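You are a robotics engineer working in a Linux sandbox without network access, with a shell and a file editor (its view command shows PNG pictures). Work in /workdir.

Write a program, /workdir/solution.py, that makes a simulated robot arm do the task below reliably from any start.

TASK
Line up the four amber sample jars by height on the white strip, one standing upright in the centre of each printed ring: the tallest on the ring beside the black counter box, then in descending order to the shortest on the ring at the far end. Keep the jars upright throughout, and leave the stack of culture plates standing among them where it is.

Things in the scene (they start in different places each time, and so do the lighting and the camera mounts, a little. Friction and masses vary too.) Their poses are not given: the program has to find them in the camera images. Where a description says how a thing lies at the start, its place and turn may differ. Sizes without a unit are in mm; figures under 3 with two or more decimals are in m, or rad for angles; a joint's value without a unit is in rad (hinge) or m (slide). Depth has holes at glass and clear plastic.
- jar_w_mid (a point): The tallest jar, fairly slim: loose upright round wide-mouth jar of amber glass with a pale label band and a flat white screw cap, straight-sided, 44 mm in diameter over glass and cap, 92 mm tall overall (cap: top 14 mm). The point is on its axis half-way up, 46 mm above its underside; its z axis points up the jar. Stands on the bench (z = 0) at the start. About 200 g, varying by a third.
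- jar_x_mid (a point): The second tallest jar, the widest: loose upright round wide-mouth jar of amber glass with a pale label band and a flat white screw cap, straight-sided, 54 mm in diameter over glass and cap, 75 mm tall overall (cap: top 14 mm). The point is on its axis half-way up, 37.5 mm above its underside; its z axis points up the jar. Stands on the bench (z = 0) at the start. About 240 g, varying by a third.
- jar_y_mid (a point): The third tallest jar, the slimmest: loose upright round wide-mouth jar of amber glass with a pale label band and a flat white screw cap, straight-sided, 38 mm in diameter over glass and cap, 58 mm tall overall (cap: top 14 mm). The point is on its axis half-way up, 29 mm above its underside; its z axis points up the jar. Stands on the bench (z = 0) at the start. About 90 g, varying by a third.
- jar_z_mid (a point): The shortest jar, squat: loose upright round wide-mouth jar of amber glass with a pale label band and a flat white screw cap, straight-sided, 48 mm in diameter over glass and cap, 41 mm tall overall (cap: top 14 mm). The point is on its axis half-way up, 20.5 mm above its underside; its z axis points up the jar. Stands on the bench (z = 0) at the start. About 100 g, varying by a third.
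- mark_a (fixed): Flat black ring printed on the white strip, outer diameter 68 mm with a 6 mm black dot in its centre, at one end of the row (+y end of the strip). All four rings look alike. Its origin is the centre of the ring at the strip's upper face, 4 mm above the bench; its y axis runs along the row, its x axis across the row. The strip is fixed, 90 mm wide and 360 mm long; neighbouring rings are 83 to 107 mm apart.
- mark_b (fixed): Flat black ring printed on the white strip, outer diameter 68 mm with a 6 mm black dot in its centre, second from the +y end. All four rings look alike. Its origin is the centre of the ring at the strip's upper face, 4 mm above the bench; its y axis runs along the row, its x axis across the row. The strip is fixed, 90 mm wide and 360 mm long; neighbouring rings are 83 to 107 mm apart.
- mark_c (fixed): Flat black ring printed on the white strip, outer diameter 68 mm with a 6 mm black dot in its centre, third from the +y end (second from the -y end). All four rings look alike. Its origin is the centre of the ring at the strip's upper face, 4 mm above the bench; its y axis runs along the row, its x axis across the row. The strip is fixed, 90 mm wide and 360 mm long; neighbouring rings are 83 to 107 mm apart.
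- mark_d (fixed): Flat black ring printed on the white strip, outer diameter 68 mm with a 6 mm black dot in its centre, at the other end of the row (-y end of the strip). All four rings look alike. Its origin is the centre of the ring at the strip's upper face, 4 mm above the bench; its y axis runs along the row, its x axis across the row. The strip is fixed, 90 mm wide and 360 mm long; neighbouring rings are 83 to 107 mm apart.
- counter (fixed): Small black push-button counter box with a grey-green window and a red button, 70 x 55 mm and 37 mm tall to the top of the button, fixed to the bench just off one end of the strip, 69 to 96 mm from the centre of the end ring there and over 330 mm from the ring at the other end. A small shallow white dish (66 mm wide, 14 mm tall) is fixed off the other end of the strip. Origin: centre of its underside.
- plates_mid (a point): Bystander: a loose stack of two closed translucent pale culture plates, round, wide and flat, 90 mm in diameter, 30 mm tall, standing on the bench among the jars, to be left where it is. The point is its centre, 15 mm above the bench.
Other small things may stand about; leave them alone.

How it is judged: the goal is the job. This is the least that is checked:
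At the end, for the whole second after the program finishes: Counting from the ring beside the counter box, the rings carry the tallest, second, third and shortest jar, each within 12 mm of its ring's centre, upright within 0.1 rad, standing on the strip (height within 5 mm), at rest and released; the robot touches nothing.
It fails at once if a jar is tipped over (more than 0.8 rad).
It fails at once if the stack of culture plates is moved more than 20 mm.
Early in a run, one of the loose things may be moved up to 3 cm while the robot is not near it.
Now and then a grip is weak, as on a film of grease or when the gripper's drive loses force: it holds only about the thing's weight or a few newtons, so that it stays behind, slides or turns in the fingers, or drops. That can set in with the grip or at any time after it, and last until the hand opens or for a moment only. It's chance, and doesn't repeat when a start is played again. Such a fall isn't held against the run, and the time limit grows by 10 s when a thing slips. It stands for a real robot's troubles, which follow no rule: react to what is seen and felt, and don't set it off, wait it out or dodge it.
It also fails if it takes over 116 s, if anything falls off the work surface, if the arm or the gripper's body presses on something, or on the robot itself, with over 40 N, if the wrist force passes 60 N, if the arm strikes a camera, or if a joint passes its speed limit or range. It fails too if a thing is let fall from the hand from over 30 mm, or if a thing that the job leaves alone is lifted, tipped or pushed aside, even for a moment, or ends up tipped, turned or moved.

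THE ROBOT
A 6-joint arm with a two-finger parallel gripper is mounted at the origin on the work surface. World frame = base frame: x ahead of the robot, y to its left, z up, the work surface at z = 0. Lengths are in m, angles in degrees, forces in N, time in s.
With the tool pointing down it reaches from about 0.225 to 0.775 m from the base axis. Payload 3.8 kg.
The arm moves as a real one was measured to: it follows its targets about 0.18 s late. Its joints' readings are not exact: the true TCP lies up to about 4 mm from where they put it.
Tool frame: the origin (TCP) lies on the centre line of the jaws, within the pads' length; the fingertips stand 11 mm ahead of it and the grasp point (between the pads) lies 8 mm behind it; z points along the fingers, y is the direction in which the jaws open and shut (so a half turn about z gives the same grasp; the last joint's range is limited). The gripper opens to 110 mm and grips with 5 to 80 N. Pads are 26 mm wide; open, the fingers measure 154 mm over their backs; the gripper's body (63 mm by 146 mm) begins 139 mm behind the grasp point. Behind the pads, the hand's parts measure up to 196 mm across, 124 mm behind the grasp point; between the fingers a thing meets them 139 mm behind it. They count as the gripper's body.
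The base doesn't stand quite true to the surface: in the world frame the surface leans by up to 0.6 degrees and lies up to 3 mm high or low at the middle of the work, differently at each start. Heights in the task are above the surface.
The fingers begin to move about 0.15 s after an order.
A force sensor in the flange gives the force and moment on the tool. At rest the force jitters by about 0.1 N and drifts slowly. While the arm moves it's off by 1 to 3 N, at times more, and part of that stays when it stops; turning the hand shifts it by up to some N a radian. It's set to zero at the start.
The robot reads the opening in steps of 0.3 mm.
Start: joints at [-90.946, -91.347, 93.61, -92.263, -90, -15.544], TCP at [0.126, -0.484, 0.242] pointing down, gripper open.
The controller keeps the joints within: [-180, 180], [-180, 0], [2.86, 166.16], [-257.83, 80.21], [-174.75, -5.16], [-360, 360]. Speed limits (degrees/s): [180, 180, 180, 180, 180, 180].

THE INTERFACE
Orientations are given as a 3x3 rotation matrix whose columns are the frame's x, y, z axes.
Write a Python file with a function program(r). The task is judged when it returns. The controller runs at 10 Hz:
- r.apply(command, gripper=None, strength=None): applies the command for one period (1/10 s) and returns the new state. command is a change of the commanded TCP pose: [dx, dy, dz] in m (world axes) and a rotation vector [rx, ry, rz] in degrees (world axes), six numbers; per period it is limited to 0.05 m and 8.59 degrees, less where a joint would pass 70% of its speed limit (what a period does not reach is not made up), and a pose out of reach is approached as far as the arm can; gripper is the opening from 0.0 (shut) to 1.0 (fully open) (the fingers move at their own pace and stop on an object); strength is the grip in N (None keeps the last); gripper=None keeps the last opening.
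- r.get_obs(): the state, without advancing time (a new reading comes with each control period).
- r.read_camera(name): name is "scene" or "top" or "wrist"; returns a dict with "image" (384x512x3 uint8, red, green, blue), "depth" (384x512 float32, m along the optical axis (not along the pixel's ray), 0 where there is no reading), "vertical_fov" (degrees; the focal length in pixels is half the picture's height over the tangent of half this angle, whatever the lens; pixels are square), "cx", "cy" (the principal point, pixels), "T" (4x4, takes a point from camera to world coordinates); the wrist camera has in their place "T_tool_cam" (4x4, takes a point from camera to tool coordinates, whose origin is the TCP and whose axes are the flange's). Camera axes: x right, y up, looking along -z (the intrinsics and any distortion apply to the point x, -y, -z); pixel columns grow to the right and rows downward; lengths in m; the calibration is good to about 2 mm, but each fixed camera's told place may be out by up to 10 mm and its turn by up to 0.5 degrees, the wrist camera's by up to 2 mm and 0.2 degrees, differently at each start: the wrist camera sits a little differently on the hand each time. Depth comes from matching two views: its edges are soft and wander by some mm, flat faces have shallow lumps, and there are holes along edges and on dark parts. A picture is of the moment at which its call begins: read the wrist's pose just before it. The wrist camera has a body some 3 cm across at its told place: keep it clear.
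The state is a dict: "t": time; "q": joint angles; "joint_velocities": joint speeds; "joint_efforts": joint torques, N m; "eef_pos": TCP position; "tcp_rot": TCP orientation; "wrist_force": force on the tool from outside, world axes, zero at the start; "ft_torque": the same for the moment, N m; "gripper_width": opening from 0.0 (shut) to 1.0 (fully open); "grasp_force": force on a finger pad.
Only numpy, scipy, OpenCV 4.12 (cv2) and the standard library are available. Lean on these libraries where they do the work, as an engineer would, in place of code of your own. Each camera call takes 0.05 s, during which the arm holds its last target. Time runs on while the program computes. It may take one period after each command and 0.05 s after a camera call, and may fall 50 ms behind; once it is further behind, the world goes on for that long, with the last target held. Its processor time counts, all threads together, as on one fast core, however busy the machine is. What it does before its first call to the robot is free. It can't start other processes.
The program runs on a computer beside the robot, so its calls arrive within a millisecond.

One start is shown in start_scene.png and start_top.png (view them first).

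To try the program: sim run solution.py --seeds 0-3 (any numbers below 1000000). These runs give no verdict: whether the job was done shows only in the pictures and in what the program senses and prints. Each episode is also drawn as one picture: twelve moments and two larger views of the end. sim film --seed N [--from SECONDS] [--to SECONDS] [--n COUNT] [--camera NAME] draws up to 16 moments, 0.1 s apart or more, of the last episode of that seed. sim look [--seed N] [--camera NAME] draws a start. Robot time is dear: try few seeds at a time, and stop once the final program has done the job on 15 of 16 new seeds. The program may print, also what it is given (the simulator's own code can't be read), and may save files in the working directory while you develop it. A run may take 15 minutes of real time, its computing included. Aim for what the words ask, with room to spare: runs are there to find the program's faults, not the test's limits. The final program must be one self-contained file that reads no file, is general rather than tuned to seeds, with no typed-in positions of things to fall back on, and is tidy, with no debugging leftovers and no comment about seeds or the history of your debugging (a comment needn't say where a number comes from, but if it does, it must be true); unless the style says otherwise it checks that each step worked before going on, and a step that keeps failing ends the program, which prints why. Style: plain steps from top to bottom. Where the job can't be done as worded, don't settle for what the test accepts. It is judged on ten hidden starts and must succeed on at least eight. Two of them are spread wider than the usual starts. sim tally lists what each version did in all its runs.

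View /workdir/start_scene.png

View /workdir/start_top.png

```bash
cd /workdir; ls -la; sim --help; sim run --help; sim look --help; sim film --help; nproc; python3 -c "import cv2,scipy,numpy;print(cv2.__version__)"; python3 -c "import matplotlib"
```

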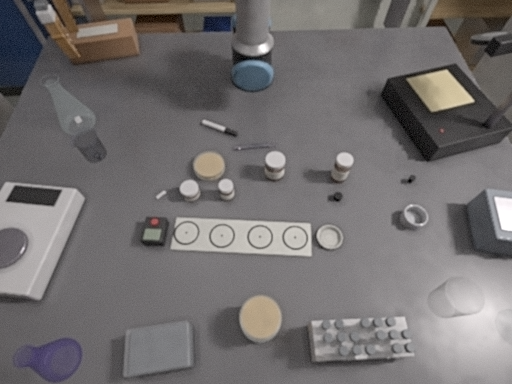

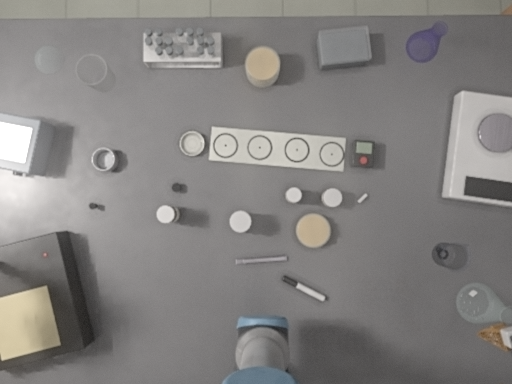

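```text
total 512
drwxr-xr-x  3 agent agent   4096 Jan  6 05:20 .
drwxr-xr-x 23 root  root    4096 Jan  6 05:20 ..
drwxr-xr-x  2 agent agent   4096 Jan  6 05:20 pics
-rw-r--r--  1 agent agent 281045 Jan  1  1970 start_scene.png
-rw-r--r--  1 agent agent 227577 Jan  1  1970 start_top.png
usage: sim [-h] {run,look,film,tally} ...

positional arguments:
  {run,look,film,tally}

options:
  -h, --help            show this help message and exit
usage: sim run [-h] [--seeds SEEDS] [--film] program

positional arguments:
  program

options:
  -h, --help     show this help message and exit
  --seeds SEEDS
  --film
usage: sim look [-h] [--seed SEED] [--camera CAMERA]

options:
  -h, --help       show this help message and exit
  --seed SEED
  --camera CAMERA
usage: sim film [-h] [--seed SEED] [--from START] [--to STOP] [--n N]
                [--camera CAMERA]

options:
  -h, --help       show this help message and exit
  --seed SEED
  --from START
  --to STOP
  --n N
  --camera CAMERA
4
4.12.0
Traceback (most recent call last):
  File "<string>", line 1, in <module>
    import matplotlib
ModuleNotFoundError: No module named 'matplotlib'
```

```bash
cd /workdir; for s in 1 2 3 4 5 6 7 8; do sim look --seed $s --camera top; done; sim look --seed 1 --camera wrist; ls pics; sim tally
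```

```text
picture: /workdir/pics/look_1.png
picture: /workdir/pics/look_2.png
picture: /workdir/pics/look_3.png
picture: /workdir/pics/look_4.png
picture: /workdir/pics/look_5.png
picture: /workdir/pics/look_6.png
picture: /workdir/pics/look_7.png
picture: /workdir/pics/look_8.png
picture: /workdir/pics/look_9.png
look_1.png
look_2.png
look_3.png
look_4.png
look_5.png
look_6.png
look_7.png
look_8.png
look_9.png
no runs yet
```

```bash
cd /workdir; python3 -c "
import cv2,numpy as np
im=[cv2.imread(f'pics/look_{i}.png') for i in range(1,10)]
print([i.shape for i in im])
im=[cv2.resize(i,(512,384)) for i in im]
cv2.imwrite('m.png',np.vstack([np.hstack(im[i:i+3]) for i in (0,3,6)]))"
```

View /workdir/m.png

```text
[(384, 512, 3), (384, 512, 3), (384, 512, 3), (384, 512, 3), (384, 512, 3), (384, 512, 3), (384, 512, 3), (384, 512, 3), (384, 512, 3)]
```

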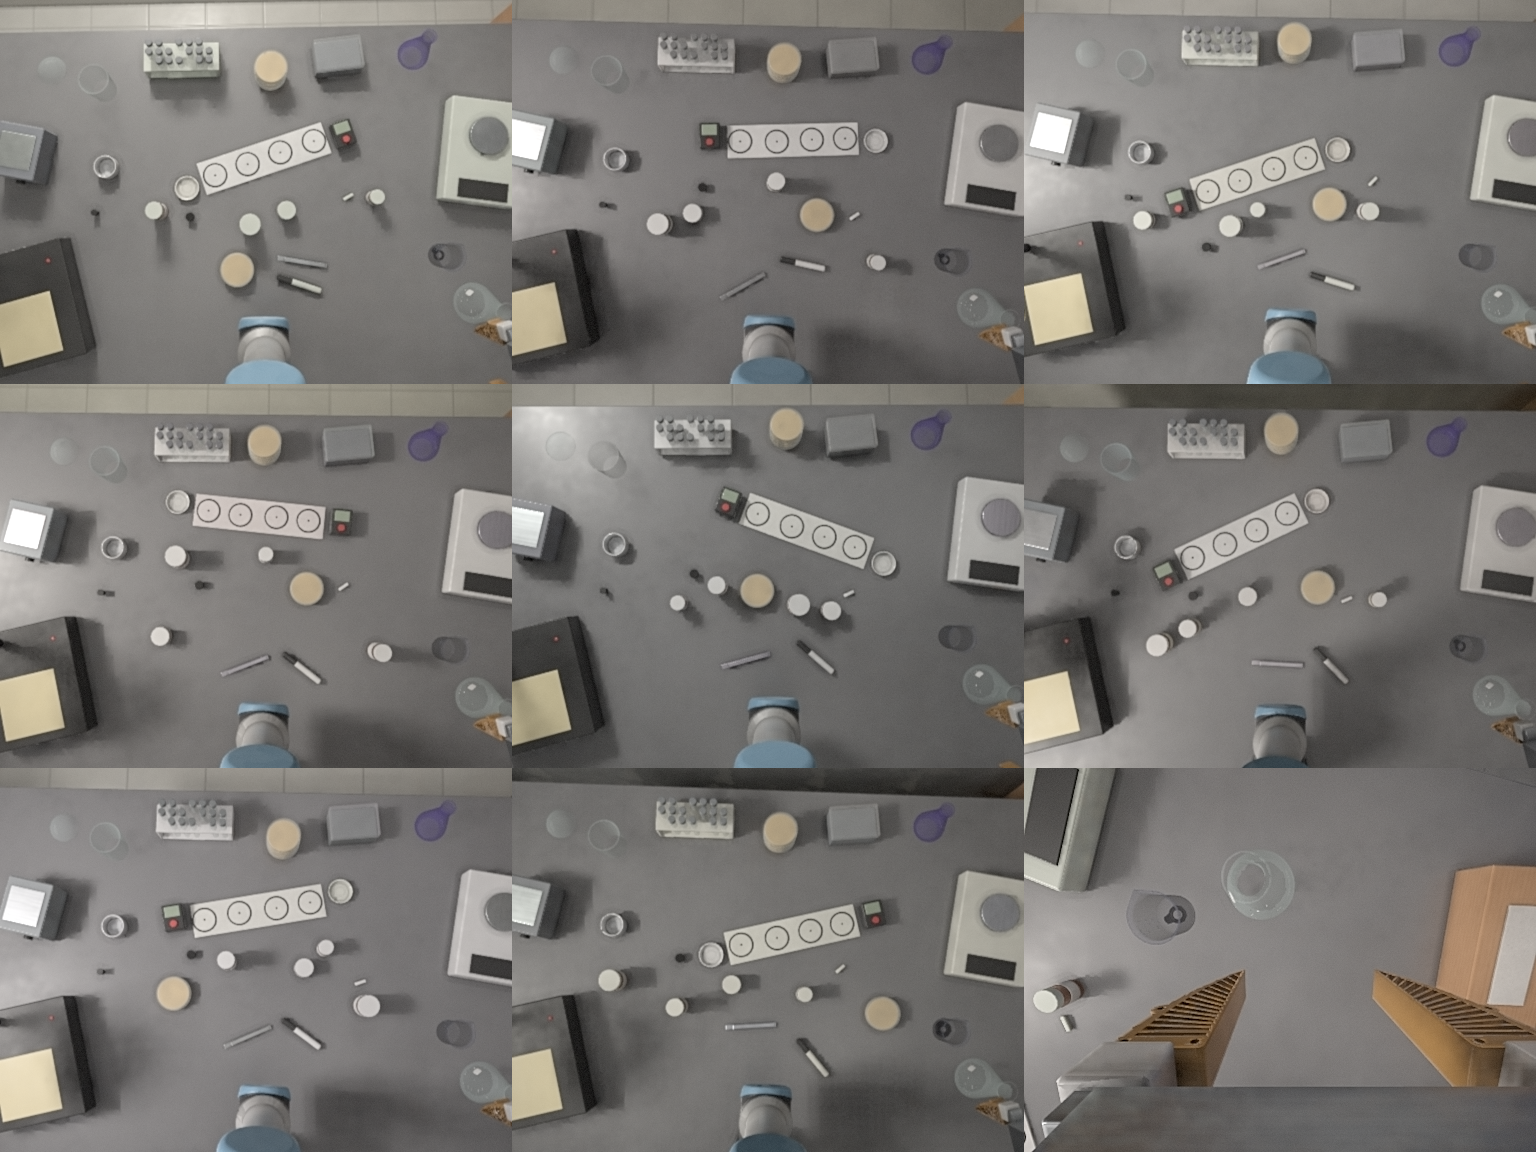

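```bash
cd /workdir; mkdir -p data; cat > probe.py <<'E'
import numpy as np, pickle, time, os
from scipy.spatial.transform import Rotation as Ro
np.set_printoptions(precision=4,suppress=True)
def program(r):
    o=r.get_obs(); print(o)
    D={'o':o}
    for n in('top','scene','wrist'):
        D[n]=r.read_camera(n); print(n,{k:v for k,v in D[n].items() if k not in('image','depth')})
    p=np.array(o['eef_pos']);R=np.array(o['tcp_rot'])
    log=[]
    def go(P,Rt,n):
        nonlocal p,R
        p0=p.copy();rv=Ro.from_matrix(Rt@R.T).as_rotvec();sp=0
        for i in range(1,n+1):
            u=i/n;s=u*u*(3-2*u)
            o=r.apply(list((P-p0)*(s-sp))+list(np.degrees(rv)*(s-sp)));sp=s
            log.append((p0+(P-p0)*s,o))
        p=P;R=Rt
        for i in range(8): log.append((P,r.apply([0]*6)))
        o=r.get_obs();print(o['t'],P,o['eef_pos'],o['q'],o['wrist_force'])
    R0=R.copy()
    go(p+[0,0,.08],R,6)
    Rd=np.array([[0,-1,0],[-1,0,0],[0,0,-1.]])
    Rd=np.array([[1,0,0],[0,-1,0],[0,0,-1.]])
    best=min([Ro.from_euler('z',a,degrees=True).as_matrix()@Rd for a in(0,90,180,270)],key=lambda M:Ro.from_matrix(M@R0.T).magnitude())
    print(best)
    D['w']=[]
    for P in([.35,-.2,.3],[.35,0,.3],[.35,.2,.3],[.35,.2,.18],[.35,0,.18],[.35,-.2,.18]):
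        go(np.array(P),best,16)
        D['w'].append((r.get_obs(),r.read_camera('wrist'),r.read_camera('top')))
    D['log']=log
    pickle.dump(D,open('data/p%d.pkl'%len(os.listdir('data')),'wb'))
E
sim run probe.py --seeds 1
```

```text
seed 1: ran (17.85 s)
  peaks (forces smoothed over 0.04 s; joint_speed as a share of its limit): {'wrist_N': 1.02, 'joint_speed': 0.3}
  printed:
    {'t': 0.0, 'q': array([-90.9456, -91.3464,  93.6098, -92.2636, -90.0002, -15.5441]), 'joint_velocities': array([-0.0495,  0.0149, -0.1149,  0.0304,  0.0814,  0.1113]), 'joint_efforts': array([  0.2374, -23.717 , -24.5389,  -2.8262,   0.0378,   0.022 ]), 'eef_pos': array([ 0.126 , -0.4839,  0.2421]), 'tcp_rot': array([[-0.252 ,  0.9677, -0.    ],
           [ 0.9677,  0.252 , -0.    ],
           [-0.    , -0.    , -1.    ]]), 'wrist_force': array([0., 0., 0.]), 'ft_torque': array([0.0046, 0.0031, 0.0017]), 'grasp_force': 0.0, 'gripper_width': 0.9996470588235294}
    top {'vertical_fov': 44.73540455696272, 'cx': 254.24598168627955, 'cy': 189.09724019810184, 'T': array([[-0.02  ,  0.9968, -0.0772,  0.4104],
           [-0.9998, -0.0203, -0.003 ,  0.0217],
           [-0.0045,  0.0771,  0.997 ,  1.2655],
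           [ 0.    ,  0.    ,  0.    ,  1.    ]])}
    scene {'vertical_fov': 62.22702210728039, 'cx': 258.52950770822326, 'cy': 191.62297379703315, 'T': array([[ 0.1755, -0.845 ,  0.5051,  0.9177],
           [ 0.9845,  0.1475, -0.0953, -0.0487],
           [ 0.006 ,  0.514 ,  0.8578,  0.7534],
           [ 0.    ,  0.    ,  0.    ,  1.    ]])}
    wrist {'vertical_fov': 71.27217875423192, 'cx': 258.8193946474576, 'cy': 189.1373957925514, 'T_tool_cam': array([[-0.0008, -0.9769, -0.2138, -0.0705],
           [-1.    ,  0.0007,  0.0006,  0.0246],
           [-0.0005,  0.2138, -0.9769, -0.2113],
           [ 0.    ,  0.    ,  0.    ,  1.    ]])}
    1.55 [ 0.126  -0.4839  0.3221] [ 0.126  -0.4839  0.3221] [-90.9456 -90.6678  81.2092 -80.5395 -89.9995 -15.5441] [0.6986 0.1457 0.5055]
    [[ 0.  1.  0.]
     [ 1. -0.  0.]
     [ 0.  0. -1.]]
    3.95 [ 0.35 -0.2   0.3 ] [ 0.35 -0.2   0.3 ] [ -49.1598 -104.6876   96.4467  -81.7586  -90.0002   40.8391] [-0.961   0.0135 -0.5588]
    6.45 [0.35 0.   0.3 ] [0.35 0.   0.3 ] [ -22.5097 -112.3449  101.4321  -79.0861  -90.0002   67.4885] [-2.2679 -0.6564 -0.0584]
    8.95 [0.35 0.2  0.3 ] [0.35 0.2  0.3 ] [  10.3291 -104.6876   96.4467  -81.7592  -90.0002  100.3293] [-1.7342 -0.6938  0.2577]
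    11.45 [0.35 0.2  0.18] [0.35 0.2  0.18] [  10.3297 -104.5151  113.9317  -99.4162  -90.0009  100.3293] [-0.4759 -0.2333  0.0939]
    13.95 [0.35 0.   0.18] [0.35 0.   0.18] [ -22.5104 -113.0207  119.4445  -96.4233  -90.0002   67.4892] [-0.8772  0.1467  0.2871]
    16.45 [ 0.35 -0.2   0.18] [ 0.35 -0.2   0.18] [ -49.1605 -104.5164  113.9317  -99.4155  -90.0002   40.8397] [-2.1076 -0.538   0.1734]
seed 1 drawn, picture: /workdir/pics/film_1_1.png
1 run
```

```bash
cd /workdir; cat > v.py <<'E'
import pickle,cv2,numpy as np
D=pickle.load(open('data/p0.pkl','rb'))
def cloud(c,T):
    f=192/np.tan(np.radians(c['vertical_fov'])/2);v,u=np.mgrid[:384,:512];d=c['depth']
    P=np.stack([(u-c['cx'])/f*d,-(v-c['cy'])/f*d,-d],-1)
    return P@T[:3,:3].T+T[:3,3]
def hm(c,T):
    z=cloud(c,T)[...,2]
    h=cv2.applyColorMap(np.clip((z+.02)/.14*255,0,255).astype('uint8'),cv2.COLORMAP_TURBO);h[c['depth']==0]=0
    return np.vstack([c['image'][...,::-1],h])
def TW(o,c):
    T=np.eye(4);T[:3,:3]=o['tcp_rot'];T[:3,3]=o['eef_pos'];return T@c['T_tool_cam']
if __name__=='__main__':
  a=[hm(D[n],D[n]['T']) for n in('top','scene')]+[hm(D['w'][1][2],D['w'][1][2]['T'])]
  cv2.imwrite('m.png',np.hstack(a))
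  a=[hm(c,TW(o,c)) for o,c,_ in D['w']]
  cv2.imwrite('m2.png',np.vstack([np.hstack(a[:3]),np.hstack(a[3:])]))
  for P,o in D['log'][14:40]: print(np.round(P,4),np.round(o['eef_pos'],4),np.round(o['wrist_force'],2))
E
python3 v.py
```

View /workdir/m.png

View /workdir/m2.png

View /workdir/pics/film_1_1.png

```text
[ 0.1285 -0.4807  0.3219] [ 0.1262 -0.4837  0.3221] [-0.03  0.25  0.54]
[ 0.1357 -0.4717  0.3212] [ 0.1277 -0.4817  0.3219] [-0.84 -0.64 -0.14]
[ 0.1467 -0.4577  0.3201] [ 0.1323 -0.476   0.3214] [-0.33 -0.25  0.76]
[ 0.161  -0.4395  0.3186] [ 0.1406 -0.4657  0.3206] [ 0.03 -0.12 -0.38]
[ 0.178 -0.418  0.317] [ 0.1525 -0.4509  0.3196] [-0.18 -0.64 -0.14]
[ 0.1969 -0.394   0.3151] [ 0.1675 -0.4324  0.3182] [-0.42  0.78 -0.5 ]
[ 0.2171 -0.3684  0.3131] [ 0.1849 -0.4107  0.3166] [ 0.74  0.7  -0.52]
[ 0.238  -0.3419  0.3111] [ 0.2041 -0.3868  0.3148] [-0.04 -0.07  0.03]
[ 0.2589 -0.3155  0.309 ] [ 0.2244 -0.3615  0.3128] [-0.56 -1.11 -0.12]
[ 0.2791 -0.2898  0.307 ] [ 0.2451 -0.3355  0.3107] [-0.43  0.1  -0.39]
[ 0.2981 -0.2658  0.3051] [ 0.2654 -0.3097  0.3087] [-0.39 -0.07  0.82]
[ 0.315  -0.2444  0.3035] [ 0.2849 -0.2849  0.3067] [-0.12 -0.45  0.72]
[ 0.3293 -0.2262  0.302 ] [ 0.3028 -0.262   0.3049] [-0.24 -0.48  0.23]
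[ 0.3404 -0.2122  0.3009] [ 0.3184 -0.2417  0.3033] [-1.95 -0.64  0.41]
[ 0.3475 -0.2032  0.3002] [ 0.3313 -0.2249  0.302 ] [-0.67 -0.77 -0.5 ]
[ 0.35 -0.2   0.3 ] [ 0.3407 -0.2125  0.301 ] [-0.38  0.46  0.05]
[ 0.35 -0.2   0.3 ] [ 0.3463 -0.205   0.3004] [ 0.11  0.37 -1.13]
[ 0.35 -0.2   0.3 ] [ 0.3487 -0.2018  0.3002] [-2.04 -0.76 -0.12]
[ 0.35 -0.2   0.3 ] [ 0.3496 -0.2006  0.3001] [-1.81  0.02  0.36]
[ 0.35 -0.2   0.3 ] [ 0.3499 -0.2002  0.3   ] [-0.66  0.31 -0.27]
[ 0.35 -0.2   0.3 ] [ 0.35   -0.2001  0.3   ] [-1.12 -0.1  -0.49]
[ 0.35 -0.2   0.3 ] [ 0.35 -0.2   0.3 ] [-0.75  0.02 -0.65]
[ 0.35 -0.2   0.3 ] [ 0.35 -0.2   0.3 ] [-1.01  0.31 -0.62]
[ 0.35 -0.2   0.3 ] [ 0.35 -0.2   0.3 ] [-0.96  0.01 -0.56]
[ 0.35   -0.1978  0.3   ] [ 0.35   -0.1999  0.3   ] [-1.09 -0.17 -0.51]
[ 0.35   -0.1914  0.3   ] [ 0.35   -0.1985  0.3   ] [-1.68 -1.24 -0.46]
```

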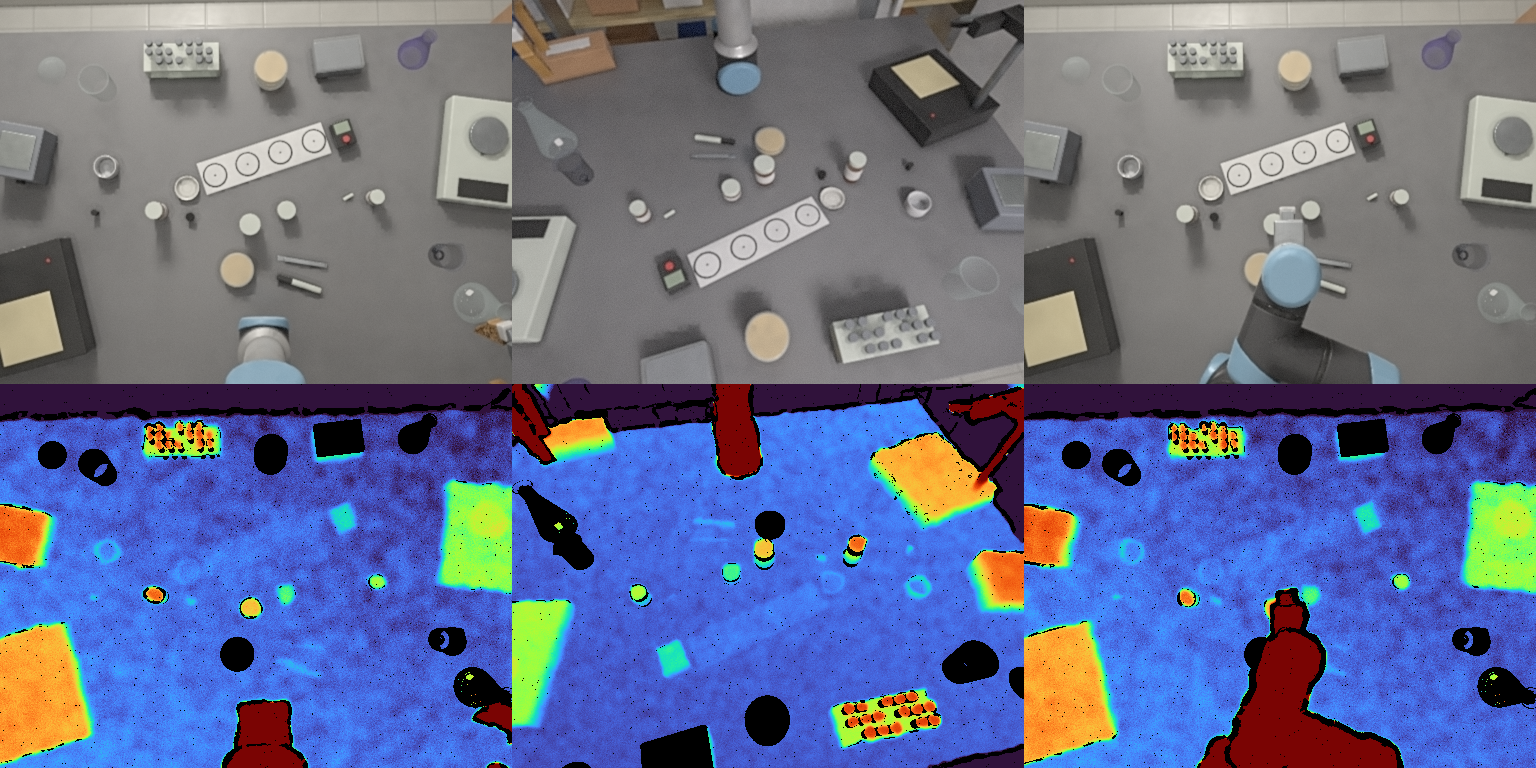

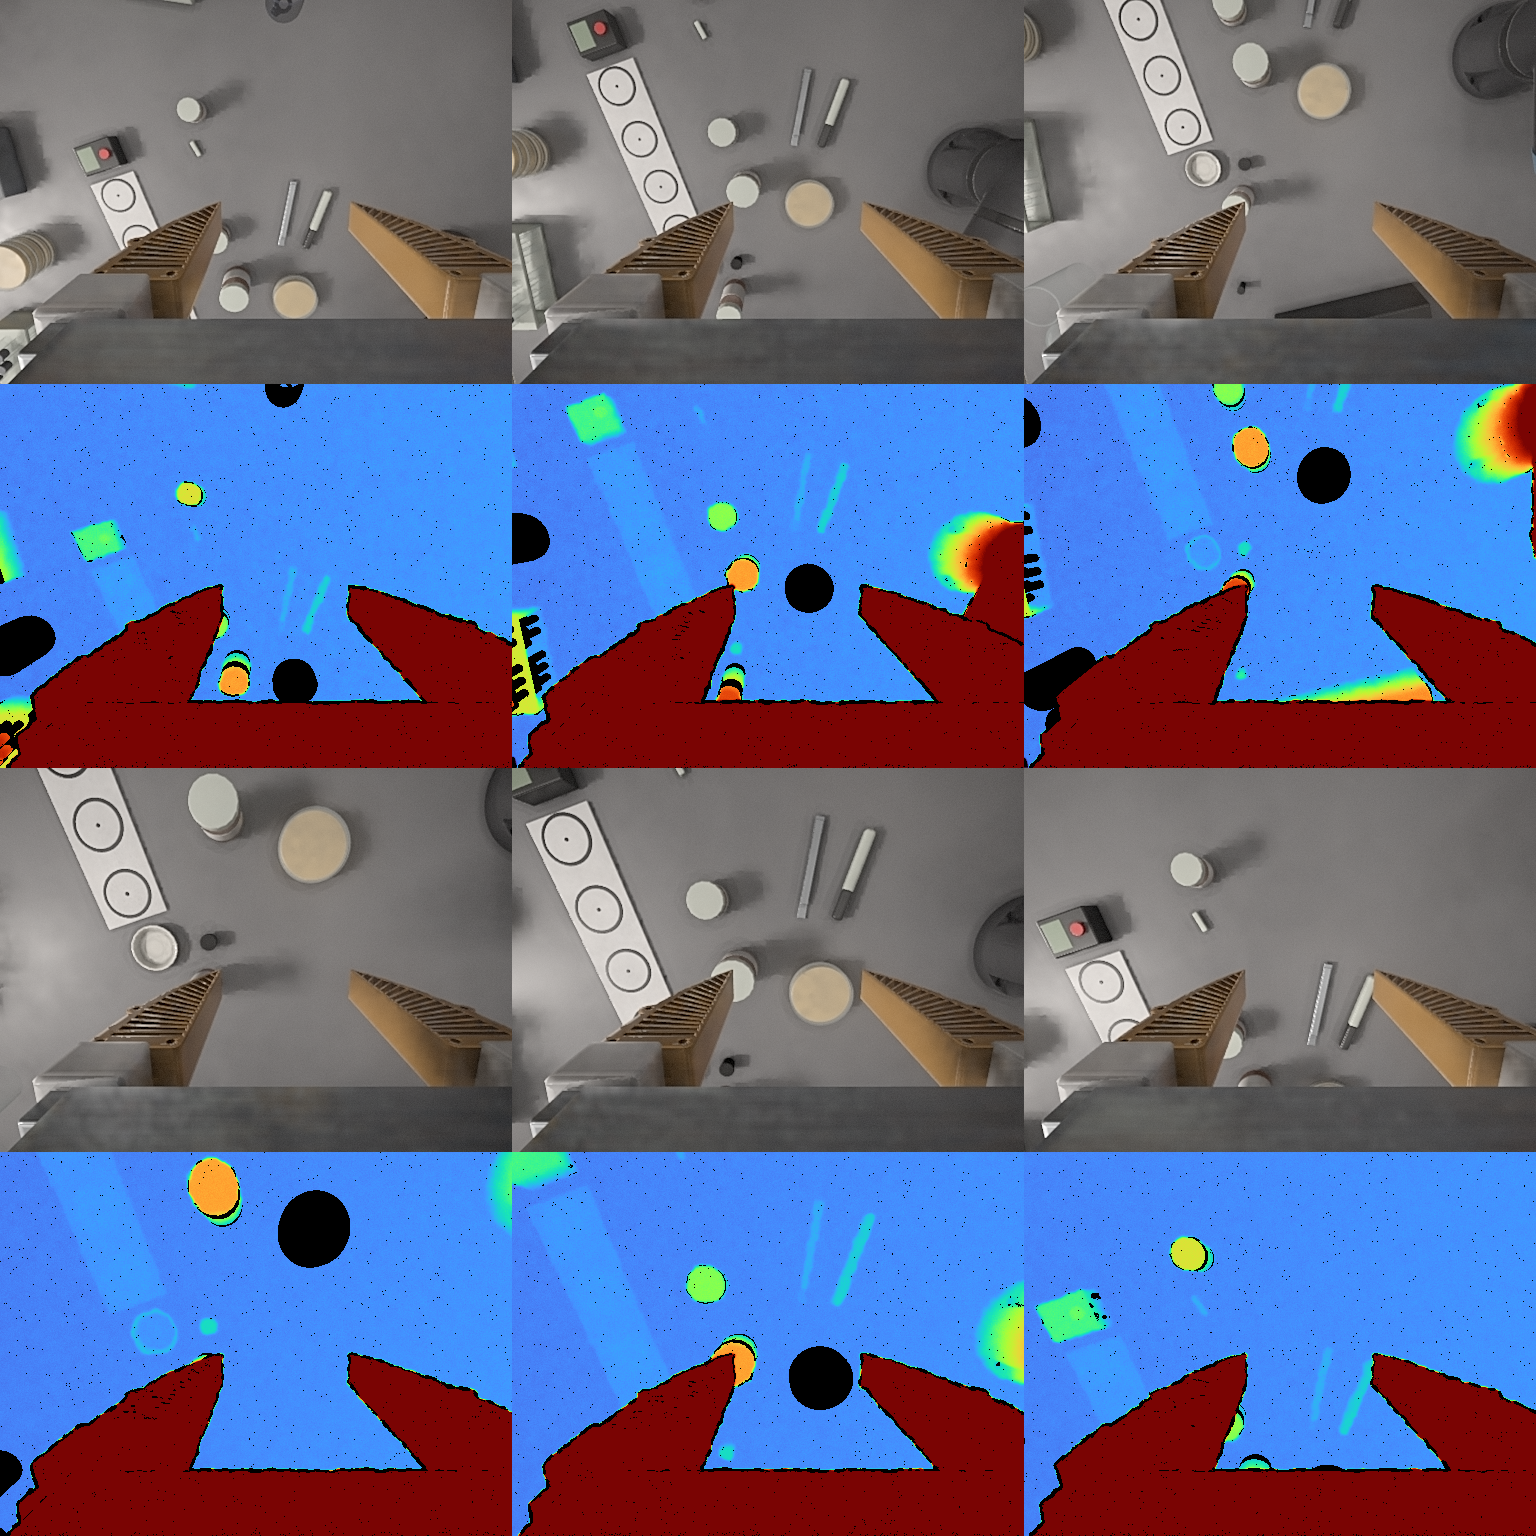

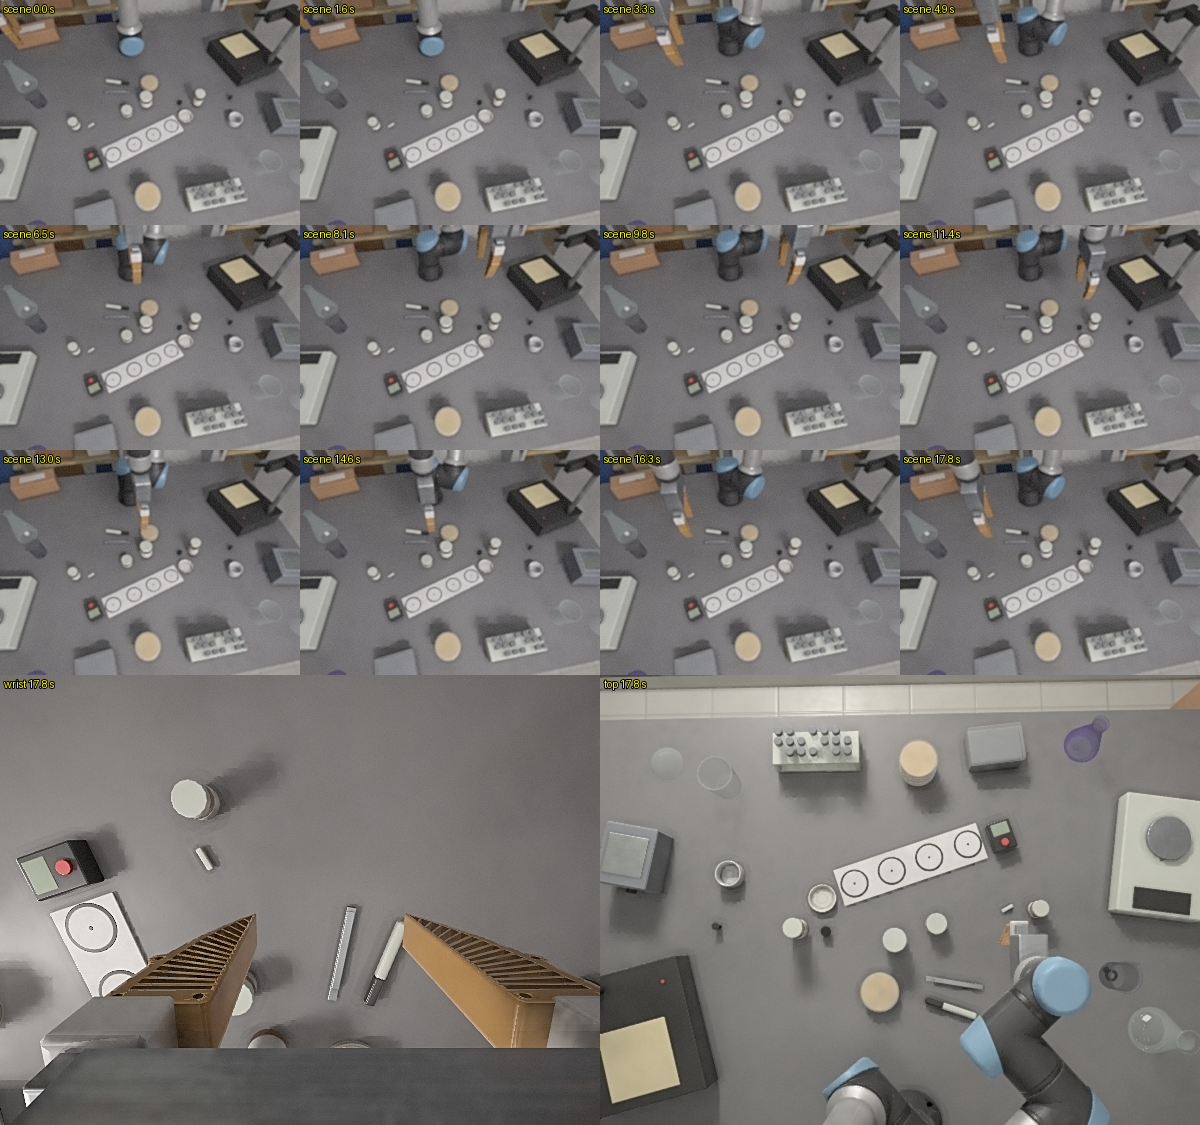

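```bash
cd /workdir; cat > a.py <<'E'
from v import *
np.set_printoptions(precision=4,suppress=True)
o,c,_=D['w'][1]
P=cloud(c,c['T_tool_cam']);m=(c['depth']>0)&(P[...,2]<.03)
m=cv2.erode(m.astype('uint8'),np.ones((3,3)))>0
Q=P[m]
for z in np.arange(.015,-.15,-.01):
    s=Q[abs(Q[:,2]-z)<.003]
    for sg in(1,-1):
        t=s[s[:,1]*sg>0]
        if len(t)>3: print(round(z,3),sg,'x',np.percentile(t[:,0],[1,99]),'y',np.percentile(t[:,1],[1,99]),end=' | ')
    print()
for o,c,_ in D['w']+[(None,D['top'],0)]:
    T=TW(o,c) if o else c['T'];P=cloud(c,T);Q=P[(c['depth']>0)&(abs(P[...,2])<.02)][::7]
    for k in(.02,.006,.003,.002):
        A=np.c_[Q[:,:2]-[.45,0],np.ones(len(Q))]
        if k==.02: w=np.linalg.lstsq(A,Q[:,2],rcond=None)[0]
        e=Q[:,2]-A@w;s=abs(e)<k;w=np.linalg.lstsq(A[s],Q[s,2],rcond=None)[0]
    print('plane',w,np.median(abs(e)))
    H=P[...,2]-((P[...,:2]-[.45,0])@w[:2]+w[2])
    for h in(.092,.075,.058,.041):
        m=((abs(H-h)<.006)&(c['depth']>0)).astype('uint8');m=cv2.morphologyEx(m,cv2.MORPH_OPEN,np.ones((3,3)))
        n,L=cv2.connectedComponents(m)
        for i in range(1,n):
            q=P[L==i];cc,r=cv2.minEnclosingCircle(q[:,:2].astype('float32'))
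            if .014<r<.035 and len(q)>60: print('   ',h,np.array(cc),q[:,:2].mean(0),round(2*r,4),round(np.median(H[L==i]),4),np.median(c['image'][L==i],0))
E
python3 a.py
```

```text

0.005 -1 x [-0.0093  0.0051] y [-0.0582 -0.0533] | 
-0.005 1 x [-0.0121  0.008 ] y [0.0561 0.072 ] | -0.005 -1 x [-0.0115  0.0102] y [-0.0614 -0.0518] | 
-0.015 1 x [-0.0119  0.0113] y [0.0558 0.0711] | -0.015 -1 x [-0.0113  0.0109] y [-0.0687 -0.0516] | 
-0.025 1 x [-0.0113  0.0091] y [0.0562 0.0747] | -0.025 -1 x [-0.0119  0.0096] y [-0.0676 -0.0518] | 
-0.035 1 x [-0.0122  0.0096] y [0.0563 0.0803] | -0.035 -1 x [-0.0123  0.0108] y [-0.0762 -0.0517] | 
-0.045 1 x [-0.012   0.0149] y [0.0561 0.0824] | -0.045 -1 x [-0.0123  0.0114] y [-0.0777 -0.0521] | 
-0.055 1 x [-0.0127  0.0105] y [0.0564 0.0845] | -0.055 -1 x [-0.0123  0.0124] y [-0.0869 -0.0519] | 
-0.065 1 x [-0.0123  0.009 ] y [0.0568 0.0915] | -0.065 -1 x [-0.0124  0.0125] y [-0.0923 -0.0519] | 
-0.075 1 x [-0.0125  0.0099] y [0.0567 0.0932] | -0.075 -1 x [-0.0124  0.0117] y [-0.0898 -0.0518] | 
-0.085 1 x [-0.0125  0.0108] y [0.0567 0.0917] | -0.085 -1 x [-0.0129  0.0115] y [-0.0865 -0.0519] | 
-0.095 1 x [-0.0125  0.0103] y [0.0562 0.0931] | -0.095 -1 x [-0.0126  0.0114] y [-0.0885 -0.052 ] | 
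-0.105 1 x [-0.0126  0.0095] y [0.0563 0.0963] | -0.105 -1 x [-0.0129  0.0106] y [-0.086  -0.0519] | 
-0.115 1 x [-0.0142  0.0045] y [0.057  0.0963] | -0.115 -1 x [-0.0144  0.0046] y [-0.0752 -0.0522] | 
-0.125 1 x [-0.0145 -0.0029] y [0.067  0.0974] | -0.125 -1 x [-0.0142 -0.0023] y [-0.0679 -0.0432] | 
-0.135 1 x [-0.0145 -0.0073] y [0.064  0.0974] | -0.135 -1 x [-0.0131 -0.0088] y [-0.0564 -0.0211] | 
-0.145 1 x [-0.0206 -0.0057] y [0.0219 0.0948] | -0.145 -1 x [-0.0207 -0.0161] y [-0.0471 -0.0066] | 
plane [-0.0048 -0.0002  0.005 ] 0.0007280585879726248
    0.075 [0.422  0.0267] [0.4196 0.0245] 0.0562 0.0741 [198. 199. 188.]
    0.058 [ 0.4871 -0.303 ] [ 0.4865 -0.3035] 0.0369 0.0573 [192. 192. 181.]
    0.058 [0.8528 0.1175] [0.8527 0.1158] 0.0622 0.0574 [196.5 196.5 186. ]
    0.058 [0.8773 0.2071] [0.8749 0.2068] 0.0434 0.0583 [190.5 191.  180. ]
    0.041 [ 0.8298 -0.1837] [ 0.8268 -0.1811] 0.058 0.0408 [70. 70. 71.]
    0.041 [ 0.4427 -0.0658] [ 0.4412 -0.0656] 0.037 0.0408 [201. 201. 190.]
    0.041 [0.8593 0.1037] [0.8629 0.108 ] 0.0687 0.0408 [105. 102.  91.]
plane [-0.005   0.0012  0.0046] 0.0007754883263069697
    0.092 [0.449  0.2423] [0.4491 0.2394] 0.0317 0.0912 [196. 196. 185.]
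    0.075 [0.4213 0.0275] [0.4206 0.0266] 0.0516 0.0741 [193. 193. 182.]
    0.041 [ 0.4583 -0.0682] [ 0.4579 -0.0679] 0.048 0.0407 [188. 188. 177.]
    0.041 [ 0.0254 -0.0576] [ 0.0306 -0.0601] 0.0427 0.041 [52. 50. 50.]
plane [-0.006   0.0027  0.0042] 0.0007840543782896732
    0.092 [0.4542 0.2398] [0.4542 0.2371] 0.0287 0.0911 [205. 204. 193.]
    0.075 [0.4229 0.0299] [0.4228 0.0303] 0.0544 0.0742 [186. 186. 176.]
    0.058 [0.8369 0.2891] [0.8324 0.29  ] 0.0369 0.0553 [108. 108. 101.]
    0.041 [ 0.4608 -0.0601] [ 0.46   -0.0566] 0.0432 0.0405 [183. 183. 172.]
plane [-0.006   0.0026  0.0037] 0.0006684993512016497
    0.075 [0.4229 0.029 ] [0.4227 0.0298] 0.0543 0.0745 [182. 182. 172.]
plane [-0.0049  0.0013  0.0042] 0.0007074281704976025
    0.075 [0.4206 0.0267] [0.4124 0.0217] 0.0523 0.0744 [193. 193. 182.]
    0.058 [0.0567 0.0044] [0.0627 0.0066] 0.0673 0.0571 [72. 70. 70.]
    0.041 [ 0.4584 -0.0677] [ 0.4571 -0.0685] 0.0481 0.0406 [189. 188. 177.]
    0.041 [0.0383 0.051 ] [0.0399 0.0507] 0.0283 0.0414 [64. 62. 62.]
plane [-0.0048 -0.0001  0.0046] 0.0006125629064006786
    0.058 [ 0.4871 -0.3055] [ 0.4862 -0.3039] 0.0395 0.0574 [194. 193. 182.]
    0.041 [ 0.445  -0.0666] [ 0.4418 -0.0671] 0.0396 0.0408 [200. 200. 188.]
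plane [-0.0105  0.0073 -0.0033] 0.0024487220166741963
    0.092 [0.4563 0.2781] [0.4533 0.2776] 0.0307 0.0906 [206. 207. 194.]
    0.075 [0.4148 0.0377] [0.4157 0.0368] 0.0425 0.0737 [202. 203. 190.]
    0.041 [ 0.4481 -0.0557] [ 0.4488 -0.0566] 0.0405 0.0399 [200. 202. 189.]
```

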